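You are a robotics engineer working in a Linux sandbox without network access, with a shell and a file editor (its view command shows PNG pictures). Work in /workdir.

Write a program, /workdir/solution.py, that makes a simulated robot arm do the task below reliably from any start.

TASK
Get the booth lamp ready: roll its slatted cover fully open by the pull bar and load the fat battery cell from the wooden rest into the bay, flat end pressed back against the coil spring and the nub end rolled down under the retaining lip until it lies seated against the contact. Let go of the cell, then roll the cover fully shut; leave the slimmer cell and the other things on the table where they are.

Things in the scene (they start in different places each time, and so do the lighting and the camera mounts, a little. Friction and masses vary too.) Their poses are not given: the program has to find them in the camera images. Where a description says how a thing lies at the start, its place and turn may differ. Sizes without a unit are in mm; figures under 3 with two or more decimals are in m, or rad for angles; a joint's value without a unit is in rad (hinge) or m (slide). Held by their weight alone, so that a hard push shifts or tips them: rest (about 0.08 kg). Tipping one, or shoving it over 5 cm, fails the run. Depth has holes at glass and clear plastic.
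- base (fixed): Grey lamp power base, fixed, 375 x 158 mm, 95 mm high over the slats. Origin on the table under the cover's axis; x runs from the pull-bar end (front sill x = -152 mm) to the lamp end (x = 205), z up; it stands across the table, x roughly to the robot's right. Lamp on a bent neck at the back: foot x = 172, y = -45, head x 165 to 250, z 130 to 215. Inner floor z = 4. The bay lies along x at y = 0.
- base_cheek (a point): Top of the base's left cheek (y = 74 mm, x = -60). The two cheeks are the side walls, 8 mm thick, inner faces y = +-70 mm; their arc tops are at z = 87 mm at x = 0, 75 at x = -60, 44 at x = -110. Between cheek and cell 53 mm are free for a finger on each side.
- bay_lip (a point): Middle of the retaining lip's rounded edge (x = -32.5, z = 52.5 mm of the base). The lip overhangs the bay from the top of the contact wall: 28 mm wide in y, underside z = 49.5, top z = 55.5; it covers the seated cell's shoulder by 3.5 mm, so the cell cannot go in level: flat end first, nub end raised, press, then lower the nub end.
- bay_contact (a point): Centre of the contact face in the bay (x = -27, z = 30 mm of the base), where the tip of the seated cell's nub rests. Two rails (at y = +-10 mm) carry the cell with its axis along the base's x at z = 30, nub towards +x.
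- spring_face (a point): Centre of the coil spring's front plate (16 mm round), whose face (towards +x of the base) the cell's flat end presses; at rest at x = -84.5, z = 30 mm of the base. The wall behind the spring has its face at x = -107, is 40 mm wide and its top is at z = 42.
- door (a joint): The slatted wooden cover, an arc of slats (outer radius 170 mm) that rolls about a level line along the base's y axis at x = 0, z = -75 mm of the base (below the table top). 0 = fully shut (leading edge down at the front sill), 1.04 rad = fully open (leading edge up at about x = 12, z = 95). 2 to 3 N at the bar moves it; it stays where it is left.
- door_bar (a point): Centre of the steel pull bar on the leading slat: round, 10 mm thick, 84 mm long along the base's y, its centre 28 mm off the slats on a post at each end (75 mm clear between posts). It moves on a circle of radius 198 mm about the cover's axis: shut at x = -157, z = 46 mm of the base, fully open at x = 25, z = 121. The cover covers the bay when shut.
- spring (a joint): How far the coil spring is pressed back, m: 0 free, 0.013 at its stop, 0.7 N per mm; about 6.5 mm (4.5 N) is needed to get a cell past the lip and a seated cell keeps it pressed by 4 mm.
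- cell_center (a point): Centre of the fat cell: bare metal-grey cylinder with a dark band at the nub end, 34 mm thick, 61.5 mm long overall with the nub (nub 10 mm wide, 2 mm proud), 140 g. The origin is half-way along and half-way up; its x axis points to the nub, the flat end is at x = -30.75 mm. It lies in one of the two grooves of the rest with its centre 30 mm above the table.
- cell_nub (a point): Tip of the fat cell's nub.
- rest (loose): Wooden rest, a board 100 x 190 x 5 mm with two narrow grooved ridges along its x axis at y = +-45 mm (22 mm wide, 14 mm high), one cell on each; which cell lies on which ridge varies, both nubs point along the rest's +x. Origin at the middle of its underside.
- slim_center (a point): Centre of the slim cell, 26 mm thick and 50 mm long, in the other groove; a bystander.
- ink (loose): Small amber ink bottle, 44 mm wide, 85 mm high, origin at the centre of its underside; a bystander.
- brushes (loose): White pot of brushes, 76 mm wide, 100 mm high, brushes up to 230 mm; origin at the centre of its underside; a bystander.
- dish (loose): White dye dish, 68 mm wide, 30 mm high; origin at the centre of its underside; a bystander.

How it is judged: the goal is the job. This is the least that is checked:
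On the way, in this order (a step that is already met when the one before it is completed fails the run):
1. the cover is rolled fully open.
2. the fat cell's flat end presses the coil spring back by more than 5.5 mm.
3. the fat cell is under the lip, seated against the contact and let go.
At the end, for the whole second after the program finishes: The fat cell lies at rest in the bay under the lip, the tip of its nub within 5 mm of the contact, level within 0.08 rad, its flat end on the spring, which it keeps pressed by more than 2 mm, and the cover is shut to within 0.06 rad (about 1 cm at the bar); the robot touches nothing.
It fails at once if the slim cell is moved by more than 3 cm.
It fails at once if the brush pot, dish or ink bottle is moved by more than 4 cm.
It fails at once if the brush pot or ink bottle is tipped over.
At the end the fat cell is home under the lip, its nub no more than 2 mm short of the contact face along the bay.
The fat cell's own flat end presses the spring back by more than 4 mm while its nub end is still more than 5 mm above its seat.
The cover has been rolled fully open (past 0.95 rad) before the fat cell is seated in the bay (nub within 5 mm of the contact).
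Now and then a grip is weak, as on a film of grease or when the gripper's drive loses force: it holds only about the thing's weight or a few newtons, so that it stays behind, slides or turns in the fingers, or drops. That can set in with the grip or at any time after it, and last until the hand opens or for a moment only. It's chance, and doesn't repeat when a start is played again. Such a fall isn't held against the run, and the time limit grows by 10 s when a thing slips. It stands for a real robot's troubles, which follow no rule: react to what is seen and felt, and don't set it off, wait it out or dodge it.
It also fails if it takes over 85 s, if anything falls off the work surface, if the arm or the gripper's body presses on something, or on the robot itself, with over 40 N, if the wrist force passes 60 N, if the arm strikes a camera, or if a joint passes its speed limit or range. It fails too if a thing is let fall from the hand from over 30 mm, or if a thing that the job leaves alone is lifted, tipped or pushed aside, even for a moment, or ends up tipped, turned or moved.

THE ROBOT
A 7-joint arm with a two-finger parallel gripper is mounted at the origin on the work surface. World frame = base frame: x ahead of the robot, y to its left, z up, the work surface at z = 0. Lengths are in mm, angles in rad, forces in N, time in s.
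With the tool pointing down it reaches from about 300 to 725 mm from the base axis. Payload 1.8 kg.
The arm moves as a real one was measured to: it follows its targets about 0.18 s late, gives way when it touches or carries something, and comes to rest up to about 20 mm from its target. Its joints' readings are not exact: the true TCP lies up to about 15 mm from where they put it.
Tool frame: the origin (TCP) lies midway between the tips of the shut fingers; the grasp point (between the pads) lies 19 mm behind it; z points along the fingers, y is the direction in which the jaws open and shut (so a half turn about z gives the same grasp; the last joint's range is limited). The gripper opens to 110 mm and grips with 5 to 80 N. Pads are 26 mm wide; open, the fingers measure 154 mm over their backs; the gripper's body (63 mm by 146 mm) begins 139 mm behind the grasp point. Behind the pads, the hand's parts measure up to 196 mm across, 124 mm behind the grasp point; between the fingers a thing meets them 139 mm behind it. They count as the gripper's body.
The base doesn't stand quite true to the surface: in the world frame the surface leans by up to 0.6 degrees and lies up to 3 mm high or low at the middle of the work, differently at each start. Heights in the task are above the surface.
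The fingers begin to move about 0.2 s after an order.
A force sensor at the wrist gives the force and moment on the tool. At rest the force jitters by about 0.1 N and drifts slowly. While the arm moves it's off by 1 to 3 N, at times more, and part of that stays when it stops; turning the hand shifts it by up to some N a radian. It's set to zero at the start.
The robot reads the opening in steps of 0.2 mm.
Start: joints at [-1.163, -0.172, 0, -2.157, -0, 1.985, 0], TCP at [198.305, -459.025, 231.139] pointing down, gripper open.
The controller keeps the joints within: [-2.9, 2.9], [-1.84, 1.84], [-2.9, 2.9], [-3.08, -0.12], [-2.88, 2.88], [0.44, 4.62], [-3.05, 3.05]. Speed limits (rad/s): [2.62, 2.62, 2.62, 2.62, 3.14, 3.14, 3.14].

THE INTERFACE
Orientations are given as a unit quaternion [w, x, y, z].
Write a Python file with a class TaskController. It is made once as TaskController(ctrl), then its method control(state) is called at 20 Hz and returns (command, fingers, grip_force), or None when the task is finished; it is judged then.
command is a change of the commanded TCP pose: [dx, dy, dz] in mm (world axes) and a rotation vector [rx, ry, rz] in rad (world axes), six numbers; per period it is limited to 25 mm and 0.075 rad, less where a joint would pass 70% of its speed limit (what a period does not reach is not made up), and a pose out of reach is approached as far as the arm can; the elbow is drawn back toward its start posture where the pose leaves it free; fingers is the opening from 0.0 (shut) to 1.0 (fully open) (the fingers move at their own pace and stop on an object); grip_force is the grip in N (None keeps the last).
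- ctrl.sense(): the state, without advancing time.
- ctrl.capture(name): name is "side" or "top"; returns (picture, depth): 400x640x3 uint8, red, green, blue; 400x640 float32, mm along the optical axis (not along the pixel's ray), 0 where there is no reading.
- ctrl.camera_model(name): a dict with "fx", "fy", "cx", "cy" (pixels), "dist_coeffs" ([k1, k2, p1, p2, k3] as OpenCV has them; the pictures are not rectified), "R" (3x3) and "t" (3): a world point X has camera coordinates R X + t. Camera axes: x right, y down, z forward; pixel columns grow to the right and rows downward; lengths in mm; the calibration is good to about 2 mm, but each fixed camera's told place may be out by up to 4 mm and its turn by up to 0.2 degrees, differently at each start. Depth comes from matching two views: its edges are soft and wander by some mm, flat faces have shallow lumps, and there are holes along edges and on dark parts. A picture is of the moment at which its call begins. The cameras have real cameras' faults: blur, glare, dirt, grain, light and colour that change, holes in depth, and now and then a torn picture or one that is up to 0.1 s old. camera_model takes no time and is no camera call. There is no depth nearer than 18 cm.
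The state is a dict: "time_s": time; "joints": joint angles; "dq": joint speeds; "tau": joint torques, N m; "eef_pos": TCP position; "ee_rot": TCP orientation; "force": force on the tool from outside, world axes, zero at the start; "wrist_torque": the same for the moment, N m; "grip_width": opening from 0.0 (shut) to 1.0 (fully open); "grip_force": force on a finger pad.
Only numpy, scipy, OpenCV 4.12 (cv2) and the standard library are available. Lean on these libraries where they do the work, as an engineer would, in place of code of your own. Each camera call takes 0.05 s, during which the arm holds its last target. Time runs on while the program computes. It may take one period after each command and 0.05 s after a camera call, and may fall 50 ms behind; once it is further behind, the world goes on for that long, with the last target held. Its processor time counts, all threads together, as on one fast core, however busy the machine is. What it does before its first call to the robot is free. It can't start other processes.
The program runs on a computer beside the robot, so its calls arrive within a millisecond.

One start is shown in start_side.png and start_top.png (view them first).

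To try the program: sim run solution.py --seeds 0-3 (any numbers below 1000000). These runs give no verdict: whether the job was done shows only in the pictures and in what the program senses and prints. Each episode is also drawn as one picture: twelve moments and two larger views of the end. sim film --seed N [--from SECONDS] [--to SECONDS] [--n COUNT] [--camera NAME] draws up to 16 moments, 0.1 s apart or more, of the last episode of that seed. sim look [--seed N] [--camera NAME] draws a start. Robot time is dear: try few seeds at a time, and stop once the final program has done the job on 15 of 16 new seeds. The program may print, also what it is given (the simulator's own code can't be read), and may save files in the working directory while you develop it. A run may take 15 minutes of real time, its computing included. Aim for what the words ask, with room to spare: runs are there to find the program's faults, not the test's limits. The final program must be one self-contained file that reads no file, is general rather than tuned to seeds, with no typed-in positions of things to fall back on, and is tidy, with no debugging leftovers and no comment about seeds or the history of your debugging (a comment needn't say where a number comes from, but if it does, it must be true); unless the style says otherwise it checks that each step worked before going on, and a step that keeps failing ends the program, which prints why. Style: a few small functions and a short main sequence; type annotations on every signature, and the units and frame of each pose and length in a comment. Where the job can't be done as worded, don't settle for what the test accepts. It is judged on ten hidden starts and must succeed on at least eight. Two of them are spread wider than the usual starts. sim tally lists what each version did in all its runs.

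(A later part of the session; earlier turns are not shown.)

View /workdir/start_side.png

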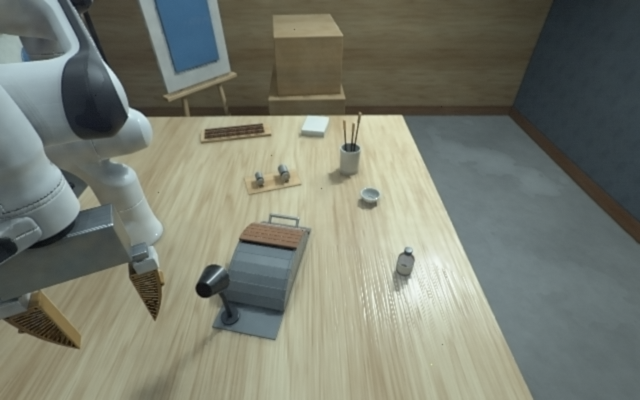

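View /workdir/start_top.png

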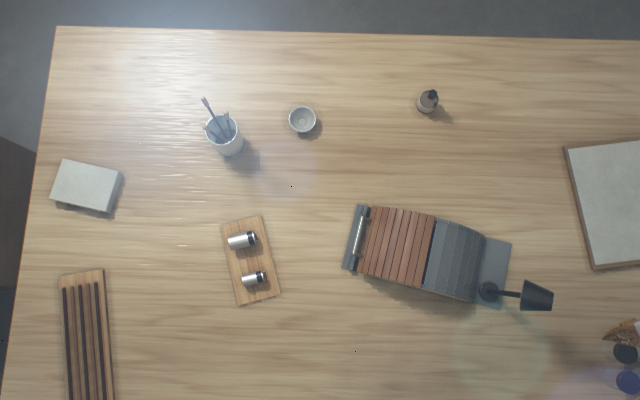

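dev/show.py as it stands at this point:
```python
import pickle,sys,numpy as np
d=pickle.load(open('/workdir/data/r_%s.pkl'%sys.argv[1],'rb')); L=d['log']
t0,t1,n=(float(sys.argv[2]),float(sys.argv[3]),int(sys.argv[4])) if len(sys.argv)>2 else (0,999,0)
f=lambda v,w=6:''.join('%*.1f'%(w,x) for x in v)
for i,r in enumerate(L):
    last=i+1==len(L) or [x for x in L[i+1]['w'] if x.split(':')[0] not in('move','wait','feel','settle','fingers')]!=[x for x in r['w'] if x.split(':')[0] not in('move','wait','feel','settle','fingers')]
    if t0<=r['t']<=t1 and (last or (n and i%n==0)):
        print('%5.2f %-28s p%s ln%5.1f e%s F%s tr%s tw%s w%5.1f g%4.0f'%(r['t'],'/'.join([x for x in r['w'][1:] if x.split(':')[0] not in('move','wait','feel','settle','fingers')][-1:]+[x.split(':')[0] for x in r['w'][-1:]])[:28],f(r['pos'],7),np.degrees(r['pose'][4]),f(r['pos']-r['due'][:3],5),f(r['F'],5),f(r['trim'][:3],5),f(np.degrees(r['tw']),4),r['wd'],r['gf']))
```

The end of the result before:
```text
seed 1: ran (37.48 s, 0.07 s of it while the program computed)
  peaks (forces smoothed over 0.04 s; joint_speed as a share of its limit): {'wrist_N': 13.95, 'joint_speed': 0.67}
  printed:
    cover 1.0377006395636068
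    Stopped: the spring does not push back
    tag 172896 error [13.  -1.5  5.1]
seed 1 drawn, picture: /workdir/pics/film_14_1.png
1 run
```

```bash
cd /workdir; python3 dev/show.py 172896 0 99 4
```

View /workdir/pics/film_14_1.png

```text
 0.00 touch_cover:272/move         p  350.2 -350.2  229.8 ln  0.0 e  0.0  0.0  0.0 F  0.1 -0.1 -0.2 tr  0.0  0.0  0.0 tw-0.4 0.2-0.0 w110.0 g   0
 0.47 touch_cover:272/move         p  350.3 -350.2  229.8 ln  0.0 e  0.0 -0.0 -5.4 F -0.3  0.0 -0.3 tr -0.0  0.0  0.1 tw-0.4 0.2-0.0 w110.0 g   0
 0.68 touch_cover:272/move         p  351.3 -350.0  242.2 ln  0.0 e  1.5 -0.2-17.8 F -0.0 -0.6 -0.8 tr -0.5 -0.1  9.2 tw-0.4 0.1 0.1 w 44.3 g   0
 0.88 touch_cover:272/move         p  346.6 -342.4  263.2 ln  0.0 e 12.0 -8.6  3.4 F  0.7 -1.4  0.4 tr -1.8  0.2 11.5 tw-0.4 0.2 3.6 w  1.0 g   0
 1.07 touch_cover:272/move         p  325.5 -312.7  270.2 ln  0.0 e 24.9-14.3 10.9 F  0.2 -1.7  1.1 tr -3.7  0.9 10.0 tw-0.0 0.2 6.3 w  0.5 g   0
 1.27 touch_cover:272/move         p  283.1 -264.5  266.0 ln  0.0 e 29.3-14.4  7.7 F -0.3  0.6  0.8 tr -5.5  1.2  9.0 tw 0.5-0.1 7.9 w  0.5 g   0
 1.48 touch_cover:272/move         p  226.6 -207.6  264.1 ln  0.0 e 26.5-12.3  7.2 F -1.1  1.5  0.2 tr -6.8  1.1  8.4 tw 0.5-0.1 9.0 w  0.5 g   0
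 1.68 touch_cover:272/move         p  166.2 -152.1  263.0 ln  0.0 e 20.9-11.6  7.9 F -1.9 -0.9  0.4 tr -7.8  0.9  7.7 tw 0.4 0.2 8.2 w  0.5 g   0
 1.88 touch_cover:272/move         p  108.6 -104.4  260.1 ln  0.0 e 13.2-12.3  7.4 F -1.9  1.2  1.7 tr -8.2  0.9  6.7 tw 0.5 0.2 5.5 w  0.5 g   0
 2.08 touch_cover:272/move         p   60.4  -71.2  257.4 ln  0.0 e  4.4-14.7  8.3 F -1.7  1.6  0.2 tr -7.8  1.9  5.3 tw 0.7 0.3 1.5 w  0.5 g   0
 2.27 touch_cover:272/move         p   30.6  -42.3  242.1 ln  0.0 e  6.4-12.2 31.0 F -0.8  1.6  3.1 tr -7.3  2.8  3.9 tw 0.0 0.8-1.0 w  0.5 g   0
 2.48 touch_cover:272/move         p    4.6  -14.9  185.4 ln  0.0 e  7.3 -5.8 37.2 F -0.5  1.0 -0.3 tr -7.6  3.3  0.3 tw-0.4 0.8-1.2 w  0.5 g   0
 2.58 touch_cover:272/move         p   -9.7   -6.4  151.4 ln  0.0 e  0.9 -3.2 23.5 F -2.3  1.5 -1.8 tr -7.2  3.5 -3.6 tw-0.2 0.1-1.2 w  0.5 g   0
 2.67 touch_cover:273/wait         p  -21.0   -1.9  124.5 ln  0.0 e -6.4 -1.5  6.3 F -1.3  1.3 -0.9 tr -4.2  3.7 -6.0 tw 0.1-0.7-1.1 w  0.5 g   0
 2.88 touch_cover:273/wait         p  -22.9   -0.6  103.0 ln  0.0 e -7.9 -0.6-14.0 F -1.5  0.8 -1.8 tr  5.2  4.0  3.6 tw 0.6-1.3-0.9 w  0.5 g   0
 3.08 touch_cover:273/wait         p   -9.1    4.0  113.1 ln  0.0 e  5.9  4.0 -3.9 F  0.7  0.2 -0.4 tr  4.3  2.6 12.6 tw-0.3-0.8-0.0 w  0.5 g   0
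 3.27 touch_cover:273/wait         p  -10.9    6.3  124.2 ln  0.0 e  4.1  6.3  7.2 F -0.2  0.7  0.2 tr -2.0 -3.4  8.7 tw-0.7-0.6-0.3 w  0.5 g   0
 3.48 touch_cover:273/wait         p  -20.9    1.7  121.4 ln  0.0 e -5.9  1.7  4.4 F -1.2  0.9  0.3 tr  0.4 -7.9  2.1 tw-0.2-0.7-0.6 w  0.5 g   0
 3.67 touch_cover:273/wait         p  -17.3   -8.0  115.0 ln  0.0 e -2.3 -8.0 -2.0 F -0.7 -0.3 -1.1 tr  5.4 -2.9  2.5 tw 0.6-0.6-0.4 w  0.5 g   0
 3.77 touch_cover:273/wait         p  -12.3   -8.5  115.6 ln  0.0 e  2.7 -8.5 -1.4 F -0.2  0.2 -0.0 tr  4.6  1.4  3.3 tw 0.5-0.4-0.2 w  0.5 g   0
 3.88 touch_cover:275/feel         p  -10.5   -7.3  116.7 ln  0.0 e  4.5 -7.3 -0.3 F -0.3 -0.1 -0.1 tr  2.5  5.2  3.6 tw 0.4-0.2-0.2 w  0.5 g   0
 4.08 touch_cover:275/feel         p  -16.3   -0.8  118.7 ln  0.0 e -1.3 -0.8  5.4 F -1.1  0.5  0.7 tr  1.0  8.5  1.3 tw-0.0 0.1-0.2 w  0.5 g   0
 4.28 touch_cover:275/feel         p  -18.7    3.0  112.8 ln  0.0 e -3.7  3.0  4.6 F -1.3  0.9  0.5 tr  4.6  6.7 -2.7 tw-0.1 0.2-0.3 w  0.5 g   0
 4.47 touch_cover:275/feel         p  -12.0    2.5  103.5 ln  0.0 e  3.0  2.5  0.2 F -0.3  0.4  0.4 tr  4.3  3.9 -3.2 tw 0.1-0.0 0.2 w  0.5 g   0
 4.62 touch_cover:275/feel         p  -11.3    1.2   98.6 ln  0.0 e  3.7  1.2 -0.9 F  0.1  0.8  0.4 tr  1.4  2.7 -1.8 tw 0.3-0.2 0.3 w  0.5 g   0
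 4.67 touch_cover:276/move         p  -12.0    1.3   98.0 ln  0.0 e  0.0  0.0  0.0 F  0.5 -1.3  3.9 tr  1.4  2.7 -1.8 tw 0.2-0.2 0.2 w  0.5 g   2
 4.88 touch_cover:276/move         p  -13.4    1.9   98.1 ln  0.0 e -1.4  0.6 -2.7 F -0.9  0.1  1.6 tr  2.4  2.3 -1.7 tw 0.2-0.1-0.1 w  0.5 g   1
 5.08 touch_cover:276/move         p  -12.4    2.3   99.4 ln  0.0 e  0.5  1.0-10.5 F -0.7  0.1  0.1 tr  3.2  1.7  4.7 tw 0.0-0.2 0.1 w  0.5 g   0
 5.28 touch_cover:276/move         p  -17.7    5.1  105.9 ln  0.0 e 13.6  3.8 -1.9 F  1.0  0.3  0.3 tr  1.8  0.5  8.1 tw-0.4 0.1-0.1 w  0.5 g   0
 5.47 touch_cover:276/move         p  -47.2    8.5  107.8 ln  0.0 e 21.1  7.2  9.3 F  0.1  0.6  1.1 tr -1.8 -1.7  6.8 tw-0.3 0.3-0.3 w  0.5 g   0
 5.58 touch_cover:276/move         p  -68.6    5.6  102.8 ln  0.0 e 14.5  4.3  9.4 F -1.1  1.7  0.5 tr -4.5 -3.2  4.7 tw 0.3 0.4-0.5 w  0.5 g   0
 5.67 touch_cover:277/wait         p  -86.8    2.1   96.3 ln  0.0 e  4.2  0.8  5.9 F -2.2  0.8  0.1 tr -5.8 -3.9  2.2 tw 0.8 0.6-0.7 w  0.5 g   0
 5.88 touch_cover:277/wait         p  -99.6   -3.1   87.0 ln  0.0 e -7.6 -4.4 -3.0 F -1.6 -0.2 -0.3 tr -0.0 -1.2  2.5 tw 0.9 0.7-0.8 w  0.5 g   0
 6.08 touch_cover:277/wait         p  -91.2   -2.5   87.3 ln  0.0 e  0.8 -3.8 -2.6 F  0.1  0.3  0.8 tr  2.9  3.0  5.6 tw 0.6 0.5 0.4 w  0.5 g   0
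 6.28 touch_cover:277/wait         p  -87.1    0.2   89.8 ln  0.0 e  4.9 -1.1 -0.2 F -0.2  0.2  0.7 tr -1.4  5.4  6.8 tw 0.2 0.4 1.0 w  0.5 g   0
 6.33 touch_cover:277/wait         p  -88.0    1.1   90.3 ln  0.0 e  4.0 -0.2  0.4 F -0.2  0.1  0.1 tr -2.4  5.4  6.7 tw 0.1 0.4 0.9 w  0.5 g   0
 6.47 touch_cover:279/feel         p  -93.0    2.4   90.9 ln  0.0 e -1.0  1.2  0.9 F  0.2  0.6 -0.5 tr -3.0  4.8  6.0 tw 0.1 0.4 0.2 w  0.5 g   0
 6.67 touch_cover:279/feel         p  -94.8    2.7   91.0 ln  0.0 e -2.8  1.5  6.1 F  0.1  0.2 -0.1 tr -0.2  3.4  3.3 tw 0.0 0.3 0.1 w  0.5 g   0
 6.88 touch_cover:279/feel         p  -90.9    2.4   87.4 ln  0.0 e  1.1  1.1  7.5 F  0.5  0.6  0.6 tr  0.1  2.1 -2.9 tw-0.3 0.1 0.6 w  0.5 g   0
 7.08 touch_cover:279/feel         p  -91.6    0.5   75.6 ln  0.0 e  0.4 -0.8  0.6 F  0.2  0.1  0.5 tr -1.0  2.1 -5.1 tw-0.3-0.1 0.7 w  0.5 g   0
 7.28 touch_cover:279/feel         p  -94.5   -0.1   67.5 ln  0.0 e -2.5 -1.3 -2.5 F  0.5  0.3 -0.6 tr  0.6  3.4 -1.9 tw-0.0-0.3 0.4 w  0.5 g   0
 7.47 touch_cover:279/feel         p  -93.0    0.3   66.5 ln  0.0 e -1.0 -1.0  1.6 F  0.2  0.2  0.5 tr  2.4  4.5 -0.4 tw-0.1-0.3 0.6 w  0.5 g   0
 7.58 touch_cover:279/feel         p  -91.5    0.8   66.2 ln  0.0 e  0.5 -0.4  3.7 F  0.4  0.0  0.3 tr  2.3  4.8 -1.4 tw-0.2-0.2 0.6 w  0.5 g   0
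 7.67 touch_cover:283/move         p -104.8    1.0   60.3 ln  0.0 e -0.5  0.0 -0.5 F -1.1 -1.5  5.0 tr  2.4  4.8 -1.3 tw-0.2-0.3 0.6 w  0.5 g   3
 7.88 touch_cover:283/move         p -105.8    1.4   60.1 ln  0.0 e -1.5  0.4 -6.2 F -0.9 -0.1  0.3 tr  3.7  4.6 -0.1 tw-0.2-0.3 0.4 w  0.5 g   1
 8.03 touch_cover:283/move         p -103.9    4.2   63.7 ln  0.0 e  0.4  3.2-16.6 F -0.6  0.1 -0.6 tr  3.9  3.3  5.2 tw-0.5-0.2 0.5 w  0.5 g   0
 8.07 roll_cover:294/move          p -103.1    5.0   66.8 ln -0.4 e  1.2  4.0-16.5 F -0.2 -0.2 -0.5 tr  3.6  2.3  8.4 tw-0.5-0.2 0.6 w  0.5 g   0
 8.28 roll_cover:294/move          p -102.3    4.9   86.0 ln -9.1 e  7.0  3.9 -0.4 F  1.5 -0.0  0.5 tr  2.0 -0.8 14.1 tw-0.4-1.2 0.1 w  0.5 g   0
 8.47 roll_cover:294/move          p -116.3    2.9   98.8 ln-23.2 e 24.9  2.3  8.5 F  3.3  1.4 -0.0 tr -2.0 -1.8 11.4 tw-0.1-5.1-0.5 w 34.6 g   0
 8.68 roll_cover:294/move          p -162.7   -7.3  101.2 ln-30.0 e  5.9 -7.4  8.0 F -2.2 -0.5 -1.3 tr -7.3  0.8  5.8 tw-0.1-4.6-1.1 w 36.1 g   0
 8.88 roll_cover:294/move          p -190.8   -8.6   98.5 ln-30.3 e-16.3 -8.6  4.9 F -3.7 -1.6  0.0 tr  2.5  9.5 -0.3 tw-1.0-1.1-1.9 w 36.1 g   0
 8.97 roll_cover:294/move          p -184.7   -1.5   92.0 ln-30.3 e-15.0 -1.5  8.5 F -1.9 -0.4 -0.0 tr  6.5 10.5 -0.9 tw-0.8-0.0-1.8 w 36.1 g   0
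 9.07 roll_cover:295/wait          p -168.3    2.2   82.8 ln-30.3 e -3.3  2.2  8.1 F  0.5  0.5 -0.5 tr  8.4  9.8 -3.0 tw-0.0 0.6-1.1 w 36.1 g   0
 9.28 roll_cover:295/wait          p -150.7    1.6   67.0 ln-30.3 e 13.8  1.6 -6.6 F  1.3  0.8 -0.9 tr -1.6  7.4 -1.0 tw 1.2 0.4 0.2 w 36.1 g   0
 9.47 roll_cover:295/wait          p -164.7    3.8   67.4 ln-30.3 e -0.3  3.8 -6.3 F -0.1 -0.3 -0.5 tr -8.6  5.4  6.4 tw 0.5 0.3-0.6 w 36.1 g   0
 9.68 roll_cover:295/wait          p -176.1    6.6   73.3 ln-30.3 e-11.6  6.6 -0.4 F -1.1  0.1 -0.4 tr  0.9 -0.7  9.0 tw-0.2 0.3-1.2 w 36.1 g   0
 9.88 roll_cover:295/wait          p -162.2    4.6   76.9 ln-30.3 e  2.3  4.6  3.3 F  0.7  0.9  0.8 tr  4.9 -6.9  6.6 tw-0.5 0.6 0.3 w 36.1 g   0
10.07 roll_cover:295/wait          p -155.6   -2.9   74.9 ln-30.3 e  8.8 -2.9  1.3 F  1.1  0.7 -0.4 tr -3.4 -6.4  4.3 tw-0.0 0.9 0.7 w 36.1 g   0
10.18 roll_cover:295/wait          p -160.9   -3.8   74.4 ln-30.3 e  3.5 -3.8  0.7 F -0.3  0.7  0.5 tr -6.0 -4.6  3.9 tw 0.1 0.9 0.1 w 36.1 g   0
10.28 roll_cover:296/move          p -166.7   -4.4   74.1 ln-30.3 e -2.2 -4.4  0.5 F  0.2 -0.1 -0.1 tr -5.5 -2.4  3.7 tw 0.1 0.8-0.4 w 36.1 g   0
10.47 roll_cover:296/move          p -166.4   -4.3   74.0 ln-30.3 e -3.4 -4.3  3.0 F -0.1  0.3 -0.4 tr -2.2  1.7  3.0 tw 0.1 0.7-0.4 w 36.1 g   0
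10.68 roll_cover:296/move          p -158.4   -1.0   70.4 ln-30.3 e -2.3 -1.0 11.2 F  0.4 -0.2  0.7 tr -1.8  3.4 -0.7 tw-0.2 0.1 0.8 w 36.1 g   0
10.88 roll_cover:296/move          p -150.8    2.2   53.8 ln-30.3 e -2.8  2.2  8.2 F  0.0  0.1  0.4 tr -1.0  2.2 -6.7 tw 0.2-0.3 0.4 w 36.1 g   0
10.93 roll_cover:296/move          p -148.9    1.9   48.2 ln-30.3 e -2.0  1.9  4.8 F  0.3  0.9  0.2 tr -0.8  1.8 -7.3 tw 0.3-0.3 0.4 w 36.1 g   0
11.07 roll_cover:297/wait          p -144.7   -1.2   34.3 ln-30.3 e  0.6 -1.2 -6.5 F  0.3 -0.5 -0.4 tr -1.0  1.8 -4.5 tw 0.8-0.4 0.4 w 36.1 g   0
11.28 roll_cover:297/wait          p -147.1   -0.8   33.0 ln-30.3 e -1.8 -0.8 -7.8 F -0.3  0.2 -0.4 tr -0.4  3.0  3.7 tw 0.8-0.4-0.0 w 36.1 g   0
11.47 roll_cover:297/wait          p -146.8    2.3   37.6 ln-30.3 e -1.5  2.3 -3.2 F  0.3  0.3 -0.6 tr  1.5  2.1  9.0 tw 0.2-0.4 0.0 w 36.1 g   0
11.68 roll_cover:297/wait          p -145.5    5.6   42.9 ln-30.3 e -0.2  5.6  2.1 F  0.6  0.3  0.1 tr  2.0 -2.5  8.6 tw-0.5-0.5 0.2 w 36.1 g   0
11.82 roll_cover:297/wait          p -145.6    3.6   42.8 ln-30.3 e -0.3  3.6  2.0 F -0.0  0.7  0.2 tr  2.2 -6.0  6.9 tw-0.4-0.4 0.1 w 36.1 g   0
11.88 roll_cover:299/wait          p -145.6    1.9   42.0 ln-30.3 e -0.3  1.9  1.2 F  0.0  0.0  0.0 tr  2.2 -6.5  6.6 tw-0.3-0.4 0.0 w 36.1 g   0
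12.07 roll_cover:299/wait          p -145.2   -3.4   39.3 ln-30.3 e  0.1 -3.4 -1.5 F  0.1  0.1 -1.0 tr  2.6 -4.5  7.0 tw 0.2-0.2-0.1 w 36.1 g   0
12.28 roll_cover:299/wait          p -145.5   -3.0   39.6 ln-30.3 e -0.2 -3.0 -1.2 F -2.4 -0.5 -0.8 tr  2.2 -1.1  7.9 tw 0.1-0.2-0.2 w  7.0 g  25
12.43 roll_cover:299/wait          p -145.6   -3.0   39.6 ln-30.3 e -0.3 -3.0 -1.2 F  0.4  0.2 -2.1 tr  2.3  1.2  8.1 tw 0.1-0.2-0.2 w  7.0 g  25
12.47 roll_cover:303/move          p -145.5   -3.0   39.6 ln-30.2 e -0.2 -3.0 -1.2 F -1.9 -0.5 -1.5 tr  2.1  1.9  8.3 tw 0.1-0.2-0.2 w  7.0 g  25
12.68 roll_cover:303/move          p -145.5   -2.9   39.7 ln-29.0 e -1.0 -2.9 -2.1 F -2.6 -1.9 -0.9 tr  1.7  4.3  8.6 tw 0.1 0.0-0.2 w  7.0 g  25
12.88 roll_cover:303/move          p -144.0   -2.8   41.4 ln-26.4 e -6.3 -2.8 -8.1 F -3.0 -3.5 -2.4 tr  2.3  5.4 10.8 tw 0.1 1.3 0.4 w  7.0 g  25
13.07 roll_cover:303/move          p -134.5   -3.0   51.5 ln-23.6 e -9.3 -3.0-10.3 F -3.5 -5.5 -2.6 tr  5.0  5.6 14.9 tw 0.9 2.1 0.9 w  7.0 g  25
13.28 roll_cover:303/move          p -113.3   -3.1   69.9 ln-20.7 e -1.9 -3.1 -3.3 F -0.7 -3.1 -4.3 tr  5.5  6.3 16.2 tw 1.5 2.4 1.1 w  7.0 g  25
13.47 roll_cover:303/move          p  -94.1   -3.1   82.4 ln-17.9 e  2.4 -3.1 -0.8 F  0.5 -4.4 -3.9 tr  1.9  7.1 13.7 tw 1.4 2.3 1.1 w  7.0 g  25
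13.68 roll_cover:303/move          p  -84.4   -3.3   87.4 ln-15.1 e -3.7 -3.3 -4.2 F -0.4 -3.4 -4.5 tr  0.0  8.1 12.7 tw 1.4 2.1 0.8 w  7.0 g  25
13.88 roll_cover:303/move          p  -71.6   -3.4   93.1 ln-12.2 e -7.4 -3.4 -5.5 F -0.6 -2.8 -4.6 tr  1.4  9.3 13.5 tw 1.6 1.8 0.6 w  7.0 g  25
14.07 roll_cover:303/move          p  -53.2   -3.6   99.4 ln -9.4 e -6.1 -3.6 -4.5 F -0.6 -1.6 -5.1 tr  2.6 10.8 14.4 tw 1.3 1.4 0.4 w  7.0 g  25
14.28 roll_cover:303/move          p  -35.8   -3.6  103.6 ln -6.5 e -6.2 -3.6 -4.0 F -0.7 -1.8 -4.9 tr  3.4 12.6 15.1 tw 0.9 1.0 0.2 w  7.0 g  25
14.47 roll_cover:303/move          p  -20.1   -3.8  106.1 ln -3.7 e -8.3 -3.8 -3.6 F -1.9 -0.1-10.0 tr  5.1 15.1 14.2 tw 0.5 0.7 0.0 w  7.0 g  25
14.68 roll_cover:303/move          p   -3.1   -3.7  107.0 ln -1.7 e -8.9 -3.7 -2.8 F -1.4 -2.8 -6.3 tr  7.9 16.8 14.0 tw-0.0 0.4-0.1 w  7.0 g  25
14.82 roll_cover:303/move          p   10.3   -3.8  106.9 ln -1.2 e -4.1 -3.8 -2.6 F -0.6 -3.7 -5.5 tr  9.6 18.3 13.6 tw-0.2 0.0-0.1 w  7.0 g  25
14.88 roll_cover:305/feel          p   14.1   -3.8  106.7 ln -1.2 e -1.9 -3.8 -2.7 F -0.6 -3.9 -5.2 tr  9.7 18.9 13.9 tw-0.1-0.1-0.1 w  7.0 g  25
15.07 roll_cover:305/feel          p   21.6   -3.9  106.1 ln -1.2 e  1.9 -3.9 -2.8 F -1.4 -5.1 -5.2 tr  6.9 21.2 15.2 tw 0.3-0.5-0.0 w  7.0 g  25
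15.28 roll_cover:305/feel          p   22.1   -3.9  106.1 ln -1.2 e -2.6 -3.9 -2.2 F -2.1 -6.3 -5.5 tr  6.1 23.3 16.2 tw 0.7-0.5-0.1 w  7.0 g  25
15.47 roll_cover:305/feel          p   24.8   -3.9  105.9 ln -1.2 e -4.9 -3.9 -1.8 F -2.0 -6.4 -5.5 tr  8.7 25.2 16.6 tw 0.8-0.6-0.1 w  7.0 g  25
15.68 roll_cover:305/feel          p   25.8   -4.0  105.8 ln -1.2 e -8.8 -4.0 -1.2 F -6.3 -7.7 -3.9 tr 12.6 26.9 17.0 tw 0.9-1.1-0.1 w  7.0 g  25
15.78 roll_cover:305/feel          p   25.9   -4.0  105.8 ln -1.2 e-11.2 -4.0 -0.9 F -8.3 -7.8 -3.8 tr 16.0 27.7 17.0 tw 1.0-1.4-0.1 w  7.0 g  25
15.88 roll_cover:306/wait          p   26.0   -4.1  105.9 ln -1.2 e  0.1 -0.0  0.0 F-10.3 -8.1 -3.6 tr 13.5 25.7 16.1 tw 1.0-1.7-0.2 w  7.2 g  20
16.07 roll_cover:306/wait          p   26.4   -1.8  106.4 ln -1.2 e  0.4  2.2  0.6 F  0.3 -1.6 -2.2 tr 12.2 21.8 15.2 tw 0.8-1.6-0.3 w 16.2 g   0
16.27 roll_cover:306/wait          p   33.5   13.0  112.5 ln -1.2 e  7.5 17.0  6.7 F  0.2  0.9 -0.2 tr  6.7  8.4 10.1 tw-1.7-0.5-0.2 w 31.9 g   0
16.38 roll_cover:306/wait          p   33.3   10.9  112.2 ln -1.2 e  7.3 14.9  6.3 F  0.8  1.0  0.5 tr  3.1  0.8  6.9 tw-1.7-0.4-0.3 w 31.9 g   0
16.48 roll_cover:307/move          p   30.7    4.4  109.1 ln -1.1 e  4.7  8.5  3.3 F  0.3  0.1 -0.9 tr  0.4 -4.3  4.8 tw-1.5-0.4-0.5 w 32.1 g   0
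16.68 roll_cover:307/move          p   23.5   -7.8  105.5 ln -0.4 e -2.2 -4.5 -7.7 F -0.1 -1.0 -1.6 tr  0.0 -4.6  5.3 tw-1.2-0.3-0.8 w 32.1 g   0
16.88 roll_cover:307/move          p   24.2   -4.4  122.3 ln  0.0 e -0.8 -3.7-16.9 F -0.1 -0.1 -1.3 tr  1.0 -2.6 10.6 tw-1.9 0.6-0.8 w 32.1 g   0
17.07 look:263/move                p   27.2   -0.7  149.7 ln  0.0 e  2.4 -0.7  2.2 F  0.7  0.1 -0.3 tr  0.1 -0.9 14.3 tw-2.1 0.9-0.7 w 32.1 g   0
17.27 look:263/move                p   27.1    0.7  166.9 ln  0.0 e  2.3  0.7 -3.3 F  0.7  0.1 -0.8 tr -1.1 -1.1 11.2 tw-2.0 0.9-0.8 w 32.1 g   0
17.48 look:263/move                p   26.8   -3.0  188.5 ln  0.0 e -5.2  6.9-16.0 F  0.2  1.5 -1.4 tr -1.2 -1.4 12.1 tw-1.4 0.6 2.2 w 32.1 g   0
17.68 look:263/move                p   39.1  -20.4  224.6 ln  0.0 e-14.9 20.0 -9.5 F -0.7  1.1 -0.0 tr -0.0 -2.8 13.2 tw-1.3 0.2 5.7 w 32.1 g   0
< truncated lines 104-107 >
...5 11.0 F  1.8 -1.0  1.0 tr -2.6-10.2 -0.9 tw-1.8-0.2 3.3 w 32.1 g   0
18.48 touch_lip:313/move           p   85.9 -106.7  241.1 ln  0.0 e -9.1 -9.3 -9.1 F  0.0 -0.0 -0.6 tr  0.1 -4.2  1.2 tw-0.4-0.6 0.8 w 32.1 g   0
18.68 touch_lip:313/move           p   85.7 -100.4  246.7 ln  0.0 e  4.7-13.4 -3.0 F  1.9 -0.5 -0.2 tr  3.4 -0.5  4.5 tw-0.8 0.0 3.5 w 56.0 g   0
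18.88 touch_lip:313/move           p   65.8  -81.0  249.8 ln  0.0 e 22.1-21.9  7.4 F  1.2 -1.2  1.5 tr  1.8  2.0  4.1 tw-1.0 0.7 7.7 w 66.0 g   0
19.07 touch_lip:313/move           p   22.3  -46.6  238.0 ln  0.0 e 15.1-14.7 13.6 F  0.1 -0.6 -0.4 tr -0.3  4.6  2.5 tw-0.9 0.9 7.4 w 66.0 g   0
19.27 touch_lip:313/move           p  -10.7  -18.0  213.8 ln  0.0 e  8.2 -5.6 15.0 F -0.3  1.7  0.2 tr -1.4  5.7  0.0 tw-0.5 1.0 5.3 w 66.0 g   0
19.48 touch_lip:313/move           p  -28.2   -2.2  180.9 ln  0.0 e  5.0 -0.6 12.6 F -0.2 -0.1 -0.4 tr -2.3  5.5 -2.1 tw-0.2 1.1 3.1 w 66.0 g   0
19.68 touch_lip:313/move           p  -34.2    2.5  145.2 ln  0.0 e  1.3  2.5 14.3 F  0.3 -1.3  0.7 tr -2.8  5.1 -2.8 tw-0.0 1.1 1.0 w 66.0 g   0
19.88 touch_lip:313/move           p  -36.2    3.3   98.6 ln  0.0 e -0.7  3.3 22.5 F -0.1  0.3 -0.3 tr -2.8  4.3 -4.6 tw-0.4 1.0 0.3 w 66.0 g   0
20.02 touch_lip:313/move           p  -37.6    0.7   60.6 ln  0.0 e -2.1  0.7  9.8 F -0.3 -0.7 -2.0 tr -2.0  3.7 -7.1 tw-0.1 0.9 0.1 w 66.0 g   0
20.07 touch_lip:314/wait           p  -37.8   -0.4   50.3 ln  0.0 e -2.3 -0.4  4.0 F -0.5 -1.3 -1.3 tr -1.5  3.8 -6.9 tw 0.1 0.9 0.1 w 66.0 g   0
20.27 touch_lip:314/wait           p  -36.2   -3.4   29.6 ln  0.0 e -0.7 -3.4-12.9 F -0.4  0.2 -1.9 tr  0.1  6.2  2.2 tw 0.7 0.7 0.0 w 66.0 g   0
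20.48 touch_lip:314/wait           p  -32.5    3.2   37.0 ln  0.0 e  3.0  3.2 -5.5 F  0.6  0.1 -1.1 tr -1.6  6.5 11.7 tw-0.1 0.8 0.1 w 66.0 g   0
20.68 touch_lip:314/wait           p  -34.0    7.0   48.1 ln  0.0 e  1.5  7.0  5.6 F -0.0 -0.3  0.3 tr -4.1  0.0  9.6 tw-0.6 0.7 0.0 w 66.0 g   0
20.88 touch_lip:314/wait           p  -36.3    2.3   47.0 ln  0.0 e -0.8  2.3  4.5 F  0.6 -0.9 -0.3 tr -4.0 -5.0  3.5 tw-0.3 0.5 0.0 w 66.0 g   0
21.07 touch_lip:316/feel           p  -36.6   -7.1   41.2 ln  0.0 e -1.1 -8.3 -1.3 F -0.3 -0.9 -0.5 tr -2.8 -0.8  3.1 tw 0.5 0.2 0.0 w 66.0 g   0
21.27 touch_lip:316/feel           p  -37.0   -3.3   43.3 ln  0.0 e -1.5 -9.6  0.8 F -0.7 -0.2 -0.4 tr -1.7  7.6  3.5 tw 0.1 0.1 0.1 w 66.0 g   0
21.48 touch_lip:316/feel           p  -37.0    9.8   47.3 ln  0.0 e -1.5 -1.4  4.8 F -0.6  0.5  0.5 tr -0.0 10.8 -0.0 tw-0.6 0.2-0.1 w 66.0 g   0
21.68 touch_lip:316/feel           p  -35.5   15.9   42.7 ln  0.0 e  0.0 -0.4  0.2 F -0.5  0.4  0.2 tr  0.5  9.5 -2.4 tw-0.2 0.2-0.0 w 66.0 g   0
21.82 touch_lip:316/feel           p  -34.7   16.9   38.6 ln  0.0 e  0.8 -3.1 -3.9 F -0.6 -0.9  1.3 tr  0.1 10.2 -0.4 tw 0.2 0.1 0.0 w 66.0 g   1
21.88 touch_lip:318/move           p  -34.6   19.0   38.5 ln  0.0 e  0.0  0.0  0.0 F -0.8 -6.9  6.3 tr  0.1 10.2 -0.4 tw 0.2 0.1 0.0 w 66.0 g   5
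22.07 touch_lip:318/move           p  -34.5   18.5   38.8 ln  0.0 e  0.1 -0.0 -3.4 F -1.4 -3.4  2.0 tr  0.1 10.5 -0.6 tw 0.4 0.0 0.0 w 66.0 g   2
22.27 touch_lip:318/move           p  -33.9   19.5   44.4 ln  0.0 e  0.7  5.1-26.6 F -0.1  0.7 -1.6 tr -0.0 10.1  2.5 tw 0.4-0.0 0.1 w 66.0 g   0
22.48 touch_lip:318/move           p  -37.7   20.4   81.5 ln  0.0 e 12.9 15.0-27.7 F  1.1  1.3  0.3 tr -1.0  7.1  8.9 tw 0.3-0.2-0.3 w 66.0 g   0
22.57 touch_lip:318/move           p  -46.6   17.4  105.4 ln  0.0 e 15.9 15.4-14.2 F -0.6  1.6  1.1 tr -3.9  2.9 12.6 tw 0.0-0.3-1.1 w 66.0 g   0
22.68 pick_cell:324/move           p  -57.4   13.5  126.1 ln  0.0 e 11.7 13.2  1.6 F  0.5  0.9  2.0 tr -8.1 -2.5 12.5 tw-0.3-0.2-1.5 w 66.0 g   0
22.88 pick_cell:324/move           p  -79.2    2.0  139.9 ln  0.0 e  6.3  3.8 14.9 F  0.3  0.0  1.7 tr -9.3 -6.0  7.7 tw-0.7-0.2-2.0 w 63.5 g   0
23.07 pick_cell:324/move           p -123.5  -11.6  128.8 ln  0.0 e 26.7 -2.3  4.0 F  1.1  0.1 -1.2 tr -9.5 -5.7  6.8 tw 0.7-0.6-2.6 w 62.0 g   0
23.27 pick_cell:324/move           p -205.4  -17.6  126.0 ln  0.0 e 21.3  0.5  1.6 F -1.7  0.5  0.3 tr-10.2 -5.4  6.6 tw 1.0-0.6-3.0 w 62.0 g   0
23.48 pick_cell:324/move           p -277.5  -29.4  125.5 ln  0.0 e  9.7 -4.4  2.0 F -1.0  0.7 -0.7 tr -9.8 -4.7  6.3 tw 0.5-0.1-3.0 w 62.0 g   0
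23.68 pick_cell:324/move           p -319.6  -39.6  125.4 ln  0.0 e 10.2 -9.6  3.4 F -0.8 -0.7  0.4 tr -9.5 -1.5  5.5 tw-0.2 0.4-2.6 w 62.0 g   0
23.88 pick_cell:324/move           p -346.8  -40.6  126.4 ln  0.0 e  6.1 -7.9  6.7 F -1.3 -0.1  0.5 tr-11.6  5.4  1.8 tw-0.8 0.2-1.9 w 62.0 g   0
24.07 pick_cell:324/move           p -363.0  -34.3  118.1 ln  0.0 e -6.3 -1.3 12.6 F -1.5  0.3  1.9 tr-10.8  7.6 -0.5 tw-0.7-0.7-1.0 w 62.0 g   0
24.23 pick_cell:324/move           p -365.5  -28.4   96.0 ln  0.0 e -8.8  4.7 22.4 F -1.2  0.1  1.1 tr -8.0  6.5 -4.3 tw-0.7-0.9-0.7 w 62.0 g   0
24.27 pick_cell:325/wait           p -365.3  -27.7   86.2 ln  0.0 e -8.6  5.4 18.7 F -0.0  1.4  1.3 tr -6.1  5.4 -7.0 tw-0.5-0.9-0.7 w 62.0 g   0
24.48 pick_cell:325/wait           p -360.1  -31.8   52.4 ln  0.0 e -3.4  1.3-10.6 F -0.2  0.8 -1.8 tr -0.3  1.9 -6.2 tw 0.6-1.0-0.5 w 62.0 g   0
24.68 pick_cell:325/wait           p -356.4  -33.5   49.0 ln  0.0 e  0.3 -0.4-14.0 F -0.4  0.4 -1.3 tr -0.2  3.1  9.1 tw 0.8-1.0-0.2 w 62.0 g   0
24.88 pick_cell:325/wait           p -358.7  -29.9   65.2 ln  0.0 e -2.0  3.2  2.2 F -0.5  0.3  0.7 tr  0.9  0.9 13.5 tw-0.1-1.0-0.4 w 62.0 g   0
25.07 pick_cell:325/wait           p -359.7  -30.0   73.2 ln  0.0 e -2.9  3.1 10.2 F -0.9  1.0  1.0 tr  3.6 -2.3  4.9 tw-0.6-0.9-0.4 w 62.0 g   0
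25.27 pick_cell:325/wait           p -353.5  -37.4   66.5 ln  0.0 e  3.2 -4.3  3.5 F -0.2  0.3  0.2 tr  3.1 -1.2 -1.6 tw 0.1-0.3-0.3 w 62.0 g   0
25.43 pick_cell:325/wait           p -351.4  -39.2   62.0 ln  0.0 e  5.4 -6.1 -1.0 F -0.4 -0.1  0.2 tr -0.7  3.3 -1.7 tw 0.3 0.0-0.2 w 62.0 g   0
25.48 pick_cell:326/move           p -351.7  -38.8   61.0 ln  0.0 e  5.0 -5.7 -2.0 F -0.2  0.4  0.0 tr -2.0  4.7 -1.2 tw 0.2 0.1-0.2 w 62.0 g   0
25.68 pick_cell:326/move           p -355.9  -35.7   60.8 ln  0.0 e  0.8 -2.7 -1.0 F -0.1  0.3 -0.2 tr -4.6  8.8  1.2 tw 0.0 0.1-0.1 w 62.0 g   0
25.88 pick_cell:326/move           p -358.5  -31.7   59.8 ln  0.0 e -1.7  1.4  7.4 F -0.6  0.4  0.6 tr -3.6  8.7 -0.2 tw-0.1 0.0-0.1 w 62.0 g   0
26.07 pick_cell:326/move           p -358.1  -28.5   47.0 ln  0.0 e -1.4  4.6 10.6 F -0.1  1.5  0.9 tr -2.6  6.3 -4.7 tw-0.2-0.0-0.1 w 62.0 g   0
26.27 pick_cell:326/move           p -357.7  -30.0   24.4 ln  0.0 e -1.0  3.1  1.7 F  0.2  0.9 -0.4 tr -1.6  2.8 -6.6 tw 0.1-0.0-0.0 w 62.0 g   0
26.32 pick_cell:326/move           p -357.5  -31.4   19.2 ln  0.0 e -0.8  1.7 -1.4 F -0.5  0.9 -0.6 tr -1.4  2.3 -5.8 tw 0.2 0.0-0.0 w 62.0 g   0
26.48 pick_cell:327/wait           p -357.0  -35.1   10.5 ln  0.0 e -0.3 -2.0 -7.5 F -0.8  0.1 -1.3 tr -1.0  3.0 -0.7 tw 0.6 0.1-0.0 w 62.0 g   0
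26.68 pick_cell:327/wait           p -356.9  -33.7   12.1 ln  0.0 e -0.2 -0.7 -5.9 F -0.2 -0.0  0.0 tr -0.8  4.5  6.2 tw 0.4 0.0 0.0 w 62.0 g   0
26.88 pick_cell:327/wait           p -357.5  -29.8   17.5 ln  0.0 e -0.8  3.2 -0.5 F -0.6 -0.2  0.4 tr -0.3  2.8  8.9 tw-0.3-0.2 0.1 w 62.0 g   0
27.07 pick_cell:327/wait           p -359.0  -28.3   20.6 ln  0.0 e -2.3  4.8  2.6 F -0.7  0.4  0.3 tr  1.4 -1.8  7.0 tw-0.6-0.3-0.0 w 62.0 g   0
27.27 pick_cell:327/wait           p -358.0  -31.7   18.5 ln  0.0 e -1.3  1.4  0.5 F -0.6  0.6  0.2 tr  3.4 -4.9  5.4 tw-0.3-0.2-0.1 w 62.0 g   0
27.48 pick_cell:329/wait           p -355.5  -35.0   16.1 ln  0.0 e  1.2 -1.9 -1.9 F -0.2 -0.2 -0.2 tr  2.9 -3.7  6.7 tw-0.0 0.0 0.0 w 62.0 g   0
27.68 pick_cell:329/wait           p -355.4  -33.9   17.5 ln  0.0 e  1.3 -0.8 -0.5 F  0.3  0.6 -0.7 tr  1.6 -2.4  7.9 tw-0.2-0.1 0.1 w 31.1 g  49
27.88 pick_cell:329/wait           p -356.4  -34.3   17.7 ln  0.0 e  0.3 -1.2 -0.3 F -0.3 -0.1 -1.4 tr  0.9 -1.4  8.2 tw-0.2-0.1-0.1 w 31.1 g  49
28.07 pick_cell:332/move           p -356.7  -34.4   17.7 ln  0.0 e -0.0 -1.3 -1.2 F -0.2  0.2 -1.3 tr  0.9 -0.2  8.5 tw-0.2-0.1-0.1 w 31.1 g  49
28.27 pick_cell:332/move           p -355.0  -35.1   24.0 ln  0.0 e  1.7 -2.0-17.0 F  1.0 -0.6 -3.0 tr  0.6  0.5 10.0 tw 0.2 0.2 0.0 w 31.1 g  49
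28.48 pick_cell:332/move           p -354.8  -33.0   59.2 ln  0.0 e  1.9  0.1-25.8 F  0.3  1.0 -1.2 tr -0.0  0.7 14.4 tw 0.5 0.6 0.0 w 31.1 g  49
28.57 pick_cell:332/move           p -355.5  -30.7   84.7 ln  0.0 e  1.2  2.4-15.0 F  0.5  0.3  0.1 tr -0.5  0.1 17.9 tw 0.2 0.6 0.0 w 31.1 g  49
28.68 insert_cell:339/move         p -356.1  -29.6  107.1 ln -0.8 e  0.7  3.4  0.0 F  0.1  0.0  0.5 tr -0.8 -1.4 17.9 tw-0.3 0.5-0.0 w 31.1 g  49
28.88 insert_cell:339/move         p -353.5  -31.5  124.7 ln -6.6 e-11.9 -0.1 16.4 F -1.2 -0.3  1.1 tr -0.8 -2.5 13.0 tw-0.7-1.0 0.5 w 31.1 g  49
29.07 insert_cell:339/move         p -312.4  -30.2  118.6 ln-15.6 e-34.1 -5.5  9.2 F -0.9 -0.1 -1.9 tr  0.3 -2.3 11.6 tw-0.7-3.1 1.5 w 31.1 g  49
29.27 insert_cell:339/move         p -232.9  -20.9  118.3 ln-23.1 e-32.0 -4.5  7.7 F -0.3 -0.8 -1.6 tr  2.0 -2.0 10.8 tw-1.3-3.2 2.7 w 31.1 g  49
29.48 insert_cell:339/move         p -159.9  -12.8  119.4 ln-28.9 e-22.0 -3.1  8.2 F  0.2 -0.5 -1.6 tr  3.5 -1.7  9.4 tw-1.7-2.8 2.7 w 31.1 g  49
29.68 insert_cell:339/move         p -106.1   -7.8  117.3 ln-32.9 e-15.6 -3.2  5.7 F  0.2  0.9 -2.0 tr  5.1 -1.2  7.6 tw-1.7-2.3 2.3 w 31.1 g  49
29.88 insert_cell:339/move         p  -68.7   -4.9  114.1 ln-34.8 e -8.5 -3.5  2.4 F -0.2  0.1 -1.0 tr  7.0  0.2  5.7 tw-1.3-1.5 2.0 w 31.1 g  49
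30.07 insert_cell:339/move         p  -47.7   -4.7  110.8 ln-35.0 e  0.2 -4.7 -0.9 F  0.7  0.5 -1.4 tr  7.1  3.3  5.4 tw-0.7-0.6 1.7 w 31.1 g  49
30.27 insert_cell:339/move         p  -43.3   -3.6  102.2 ln-35.0 e  4.5 -3.6 21.8 F -0.1 -0.1  0.0 tr  5.7  4.9  4.2 tw 0.1 0.1 0.6 w 31.1 g  49
30.32 insert_cell:339/move         p  -43.4   -2.2   96.3 ln-35.0 e  4.3 -2.2 24.4 F -0.0  0.7 -0.3 tr  5.0  5.3  1.7 tw 0.3 0.2 0.3 w 31.1 g  49
30.48 insert_cell:340/wait         p  -44.7   -0.8   72.2 ln-35.0 e  3.0 -0.8 10.5 F  0.4  1.0 -1.0 tr  2.6  5.9 -7.9 tw 0.7 0.2-0.1 w 31.1 g  49
30.68 insert_cell:340/wait         p  -48.1   -3.0   49.1 ln-35.0 e -0.4 -3.0-12.6 F -2.4 -2.6  6.1 tr  1.7  8.3 -0.9 tw 1.3 0.3-0.1 w 30.9 g  49
30.88 insert_cell:340/wait         p  -47.8    3.2   53.8 ln-35.0 e -0.1  3.2 -7.9 F -0.0 -0.4 -1.7 tr  2.2  7.7  9.1 tw 0.5 0.2 0.1 w 30.9 g  49
31.07 insert_cell:340/wait         p  -47.9    8.0   61.2 ln-35.0 e -0.2  8.0 -0.6 F -0.1  0.4 -1.6 tr  2.5  1.0 12.5 tw-0.4 0.2 0.1 w 30.9 g  49
31.27 insert_cell:340/wait         p  -46.9    5.8   65.1 ln-35.0 e  0.8  5.8  3.4 F  0.0  0.6 -0.5 tr  2.0 -6.5  9.8 tw-0.6 0.3 0.2 w 30.9 g  49
31.48 insert_cell:340/wait         p  -45.8   -4.1   61.8 ln-35.0 e  2.0 -4.1  0.1 F -0.3 -0.3 -1.5 tr  0.4 -6.0  8.3 tw 0.0 0.3 0.2 w 30.9 g  49
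31.52 insert_cell:340/wait         p  -45.7   -5.3   61.1 ln-35.0 e  2.0 -5.3 -0.6 F -0.4 -0.3 -2.3 tr -0.1 -4.7  8.5 tw 0.1 0.4 0.2 w 30.9 g  49
31.68 insert_cell:342/feel         p  -46.4   -5.5   60.9 ln-35.0 e  1.3 -5.5 -0.8 F -0.3  0.3  0.5 tr -1.3 -0.6  9.1 tw 0.2 0.4 0.1 w 30.9 g  49
31.88 insert_cell:342/feel         p  -46.9   -4.4   61.5 ln-35.0 e -1.5 -4.4  3.1 F -0.3  0.1  0.9 tr -1.3  4.3  8.4 tw 0.1 0.4 0.1 w 30.9 g  49
32.08 insert_cell:342/feel         p  -46.2   -3.1   61.8 ln-35.0 e -3.1 -3.1  6.7 F -0.5  0.1  0.7 tr  0.8  7.6  3.7 tw-0.0 0.3 0.2 w 30.9 g  49
32.27 insert_cell:342/feel         p  -43.7   -2.5   54.9 ln-35.0 e -2.9 -2.5  3.0 F -0.2 -0.1  1.0 tr  3.4 10.4 -0.3 tw 0.2-0.1 0.2 w 30.9 g  49
32.48 insert_cell:344/move         p  -43.6    0.2   53.4 ln-35.0 e -0.6  2.3  0.5 F -2.7 -0.4  4.4 tr  3.8  9.0 -0.6 tw 0.1-0.2 0.1 w 30.9 g  49
32.67 insert_cell:344/move         p  -43.6    0.2   53.4 ln-35.0 e  1.7  1.3  0.4 F -2.6 -0.4  4.2 tr  3.7  7.0 -1.1 tw 0.1-0.2 0.1 w 30.9 g  49
32.77 insert_cell:344/move         p  -43.7    0.3   53.4 ln-35.0 e  3.2  0.7  0.3 F -1.6 -0.4  3.8 tr  2.7  6.5 -1.3 tw 0.0-0.2 0.1 w 30.9 g  49
32.88 insert_cell:345/feel         p  -44.0    0.3   53.3 ln-35.0 e  3.7  0.3  0.2 F -1.0  0.1  3.1 tr  1.1  6.2 -1.5 tw 0.1-0.2 0.1 w 30.9 g  49
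33.08 insert_cell:345/feel         p  -46.8   -0.3   51.3 ln-35.0 e  3.4 -0.3 -0.1 F  0.1 -0.1  1.8 tr -1.8  6.2 -1.1 tw 0.3-0.2-0.3 w 30.9 g  49
33.12 insert_cell:345/feel         p  -48.0   -0.5   50.5 ln-35.0 e  3.1 -0.5 -0.3 F  0.5 -0.1  2.5 tr -2.3  6.3 -0.9 tw 0.4-0.2-0.4 w 30.9 g  49
33.27 insert_cell:346/wait         p  -49.7   -0.7   49.5 ln-35.0 e -0.8 -0.0 -0.4 F  2.3 -0.2  3.6 tr -6.8  6.3 -0.7 tw 0.4-0.1-0.5 w 30.9 g  49
33.48 insert_cell:346/wait         p  -50.2   -0.7   49.6 ln-35.0 e -1.4 -0.0 -0.4 F  3.1 -0.3  3.4 tr-12.8  6.4 -0.3 tw 0.3-0.1-0.4 w 30.9 g  49
33.67 insert_cell:346/wait         p  -52.9   -0.8   50.2 ln-35.0 e -4.1 -0.2  0.2 F  3.8  0.6  3.0 tr-18.8  6.5 -0.2 tw 0.2 0.1-0.4 w 30.9 g  49
33.88 insert_cell:346/wait         p  -55.3   -1.1   51.4 ln-35.0 e -6.4 -0.4  1.5 F  5.2 -0.1  3.5 tr-24.8  6.8 -1.2 tw 0.1 0.5-0.3 w 30.9 g  49
34.08 insert_cell:346/wait         p  -57.5   -1.1   52.0 ln-35.0 e -8.6 -0.4  2.1 F  6.5 -0.1  4.1 tr-30.8  7.3 -3.2 tw 0.1 0.9-0.2 w 30.9 g  49
34.27 insert_cell:346/wait         p  -59.1   -1.0   52.2 ln-35.0 e-10.3 -0.4  2.2 F  7.3 -0.8  5.3 tr-36.8  7.7 -5.4 tw 0.2 1.3-0.1 w 30.9 g  49
34.48 insert_cell:346/wait         p  -60.9   -1.0   52.3 ln-35.0 e-12.0 -0.3  2.4 F  8.3 -0.9  6.1 tr-42.8  8.1 -7.7 tw 0.2 1.6-0.1 w 30.9 g  49
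34.67 insert_cell:346/wait         p  -62.3   -1.0   52.6 ln-35.0 e-13.4 -0.4  2.7 F 10.2 -1.0  6.7 tr-45.0  8.4-10.2 tw 0.2 2.0 0.0 w 30.9 g  49
34.88 insert_cell:346/wait         p  -62.2   -1.0   52.4 ln-35.0 e-13.3 -0.4  2.4 F 10.5 -1.2  8.5 tr-45.0  8.8-12.8 tw 0.3 2.1 0.1 w 30.9 g  49
35.08 insert_cell:346/wait         p  -62.1   -1.1   52.3 ln-35.0 e-13.3 -0.4  2.3 F 10.3 -1.2  8.8 tr-45.0  9.2-15.2 tw 0.3 2.1 0.2 w 30.9 g  49
35.27 insert_cell:346/wait         p  -61.9   -1.1   52.0 ln-35.0 e-13.0 -0.5  2.1 F  9.6 -1.3  9.9 tr-45.0  9.6-17.3 tw 0.3 2.1 0.2 w 30.9 g  49
35.48 insert_cell:346/wait         p  -61.7   -1.1   51.8 ln-35.0 e-12.9 -0.5  1.9 F  9.4 -1.6 10.6 tr-45.0 10.1-19.3 tw 0.3 2.1 0.2 w 30.9 g  49
35.67 insert_cell:346/wait         p  -61.6   -1.1   51.6 ln-35.0 e-12.8 -0.5  1.7 F  9.0 -1.8 11.1 tr-45.0 10.6-21.1 tw 0.3 2.1 0.2 w 30.9 g  49
35.88 insert_cell:346/wait         p  -61.5   -1.1   51.4 ln-35.0 e-12.6 -0.5  1.4 F  8.9 -2.0 11.8 tr-45.0 11.1-22.6 tw 0.3 2.1 0.2 w 30.9 g  49
36.08 insert_cell:346/wait         p  -60.9   -0.8   50.5 ln-35.0 e-12.0 -0.1  0.6 F  9.2 -2.1 11.8 tr-45.0 11.4-23.6 tw 0.3 2.0 0.3 w 30.9 g  49
36.12 insert_cell:346/wait         p  -60.7   -0.7   50.3 ln-35.0 e-11.9 -0.0  0.3 F  9.8 -1.8 11.6 tr-45.0 11.4-23.7 tw 0.3 1.9 0.4 w 30.9 g  49
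36.17                              p  -60.6   -0.5   50.0 ln-35.0 e-11.7  0.1  0.1 F  9.8 -1.7 11.5 tr-45.0 11.4-23.7 tw 0.2 1.9 0.4 w 30.9 g  49
```

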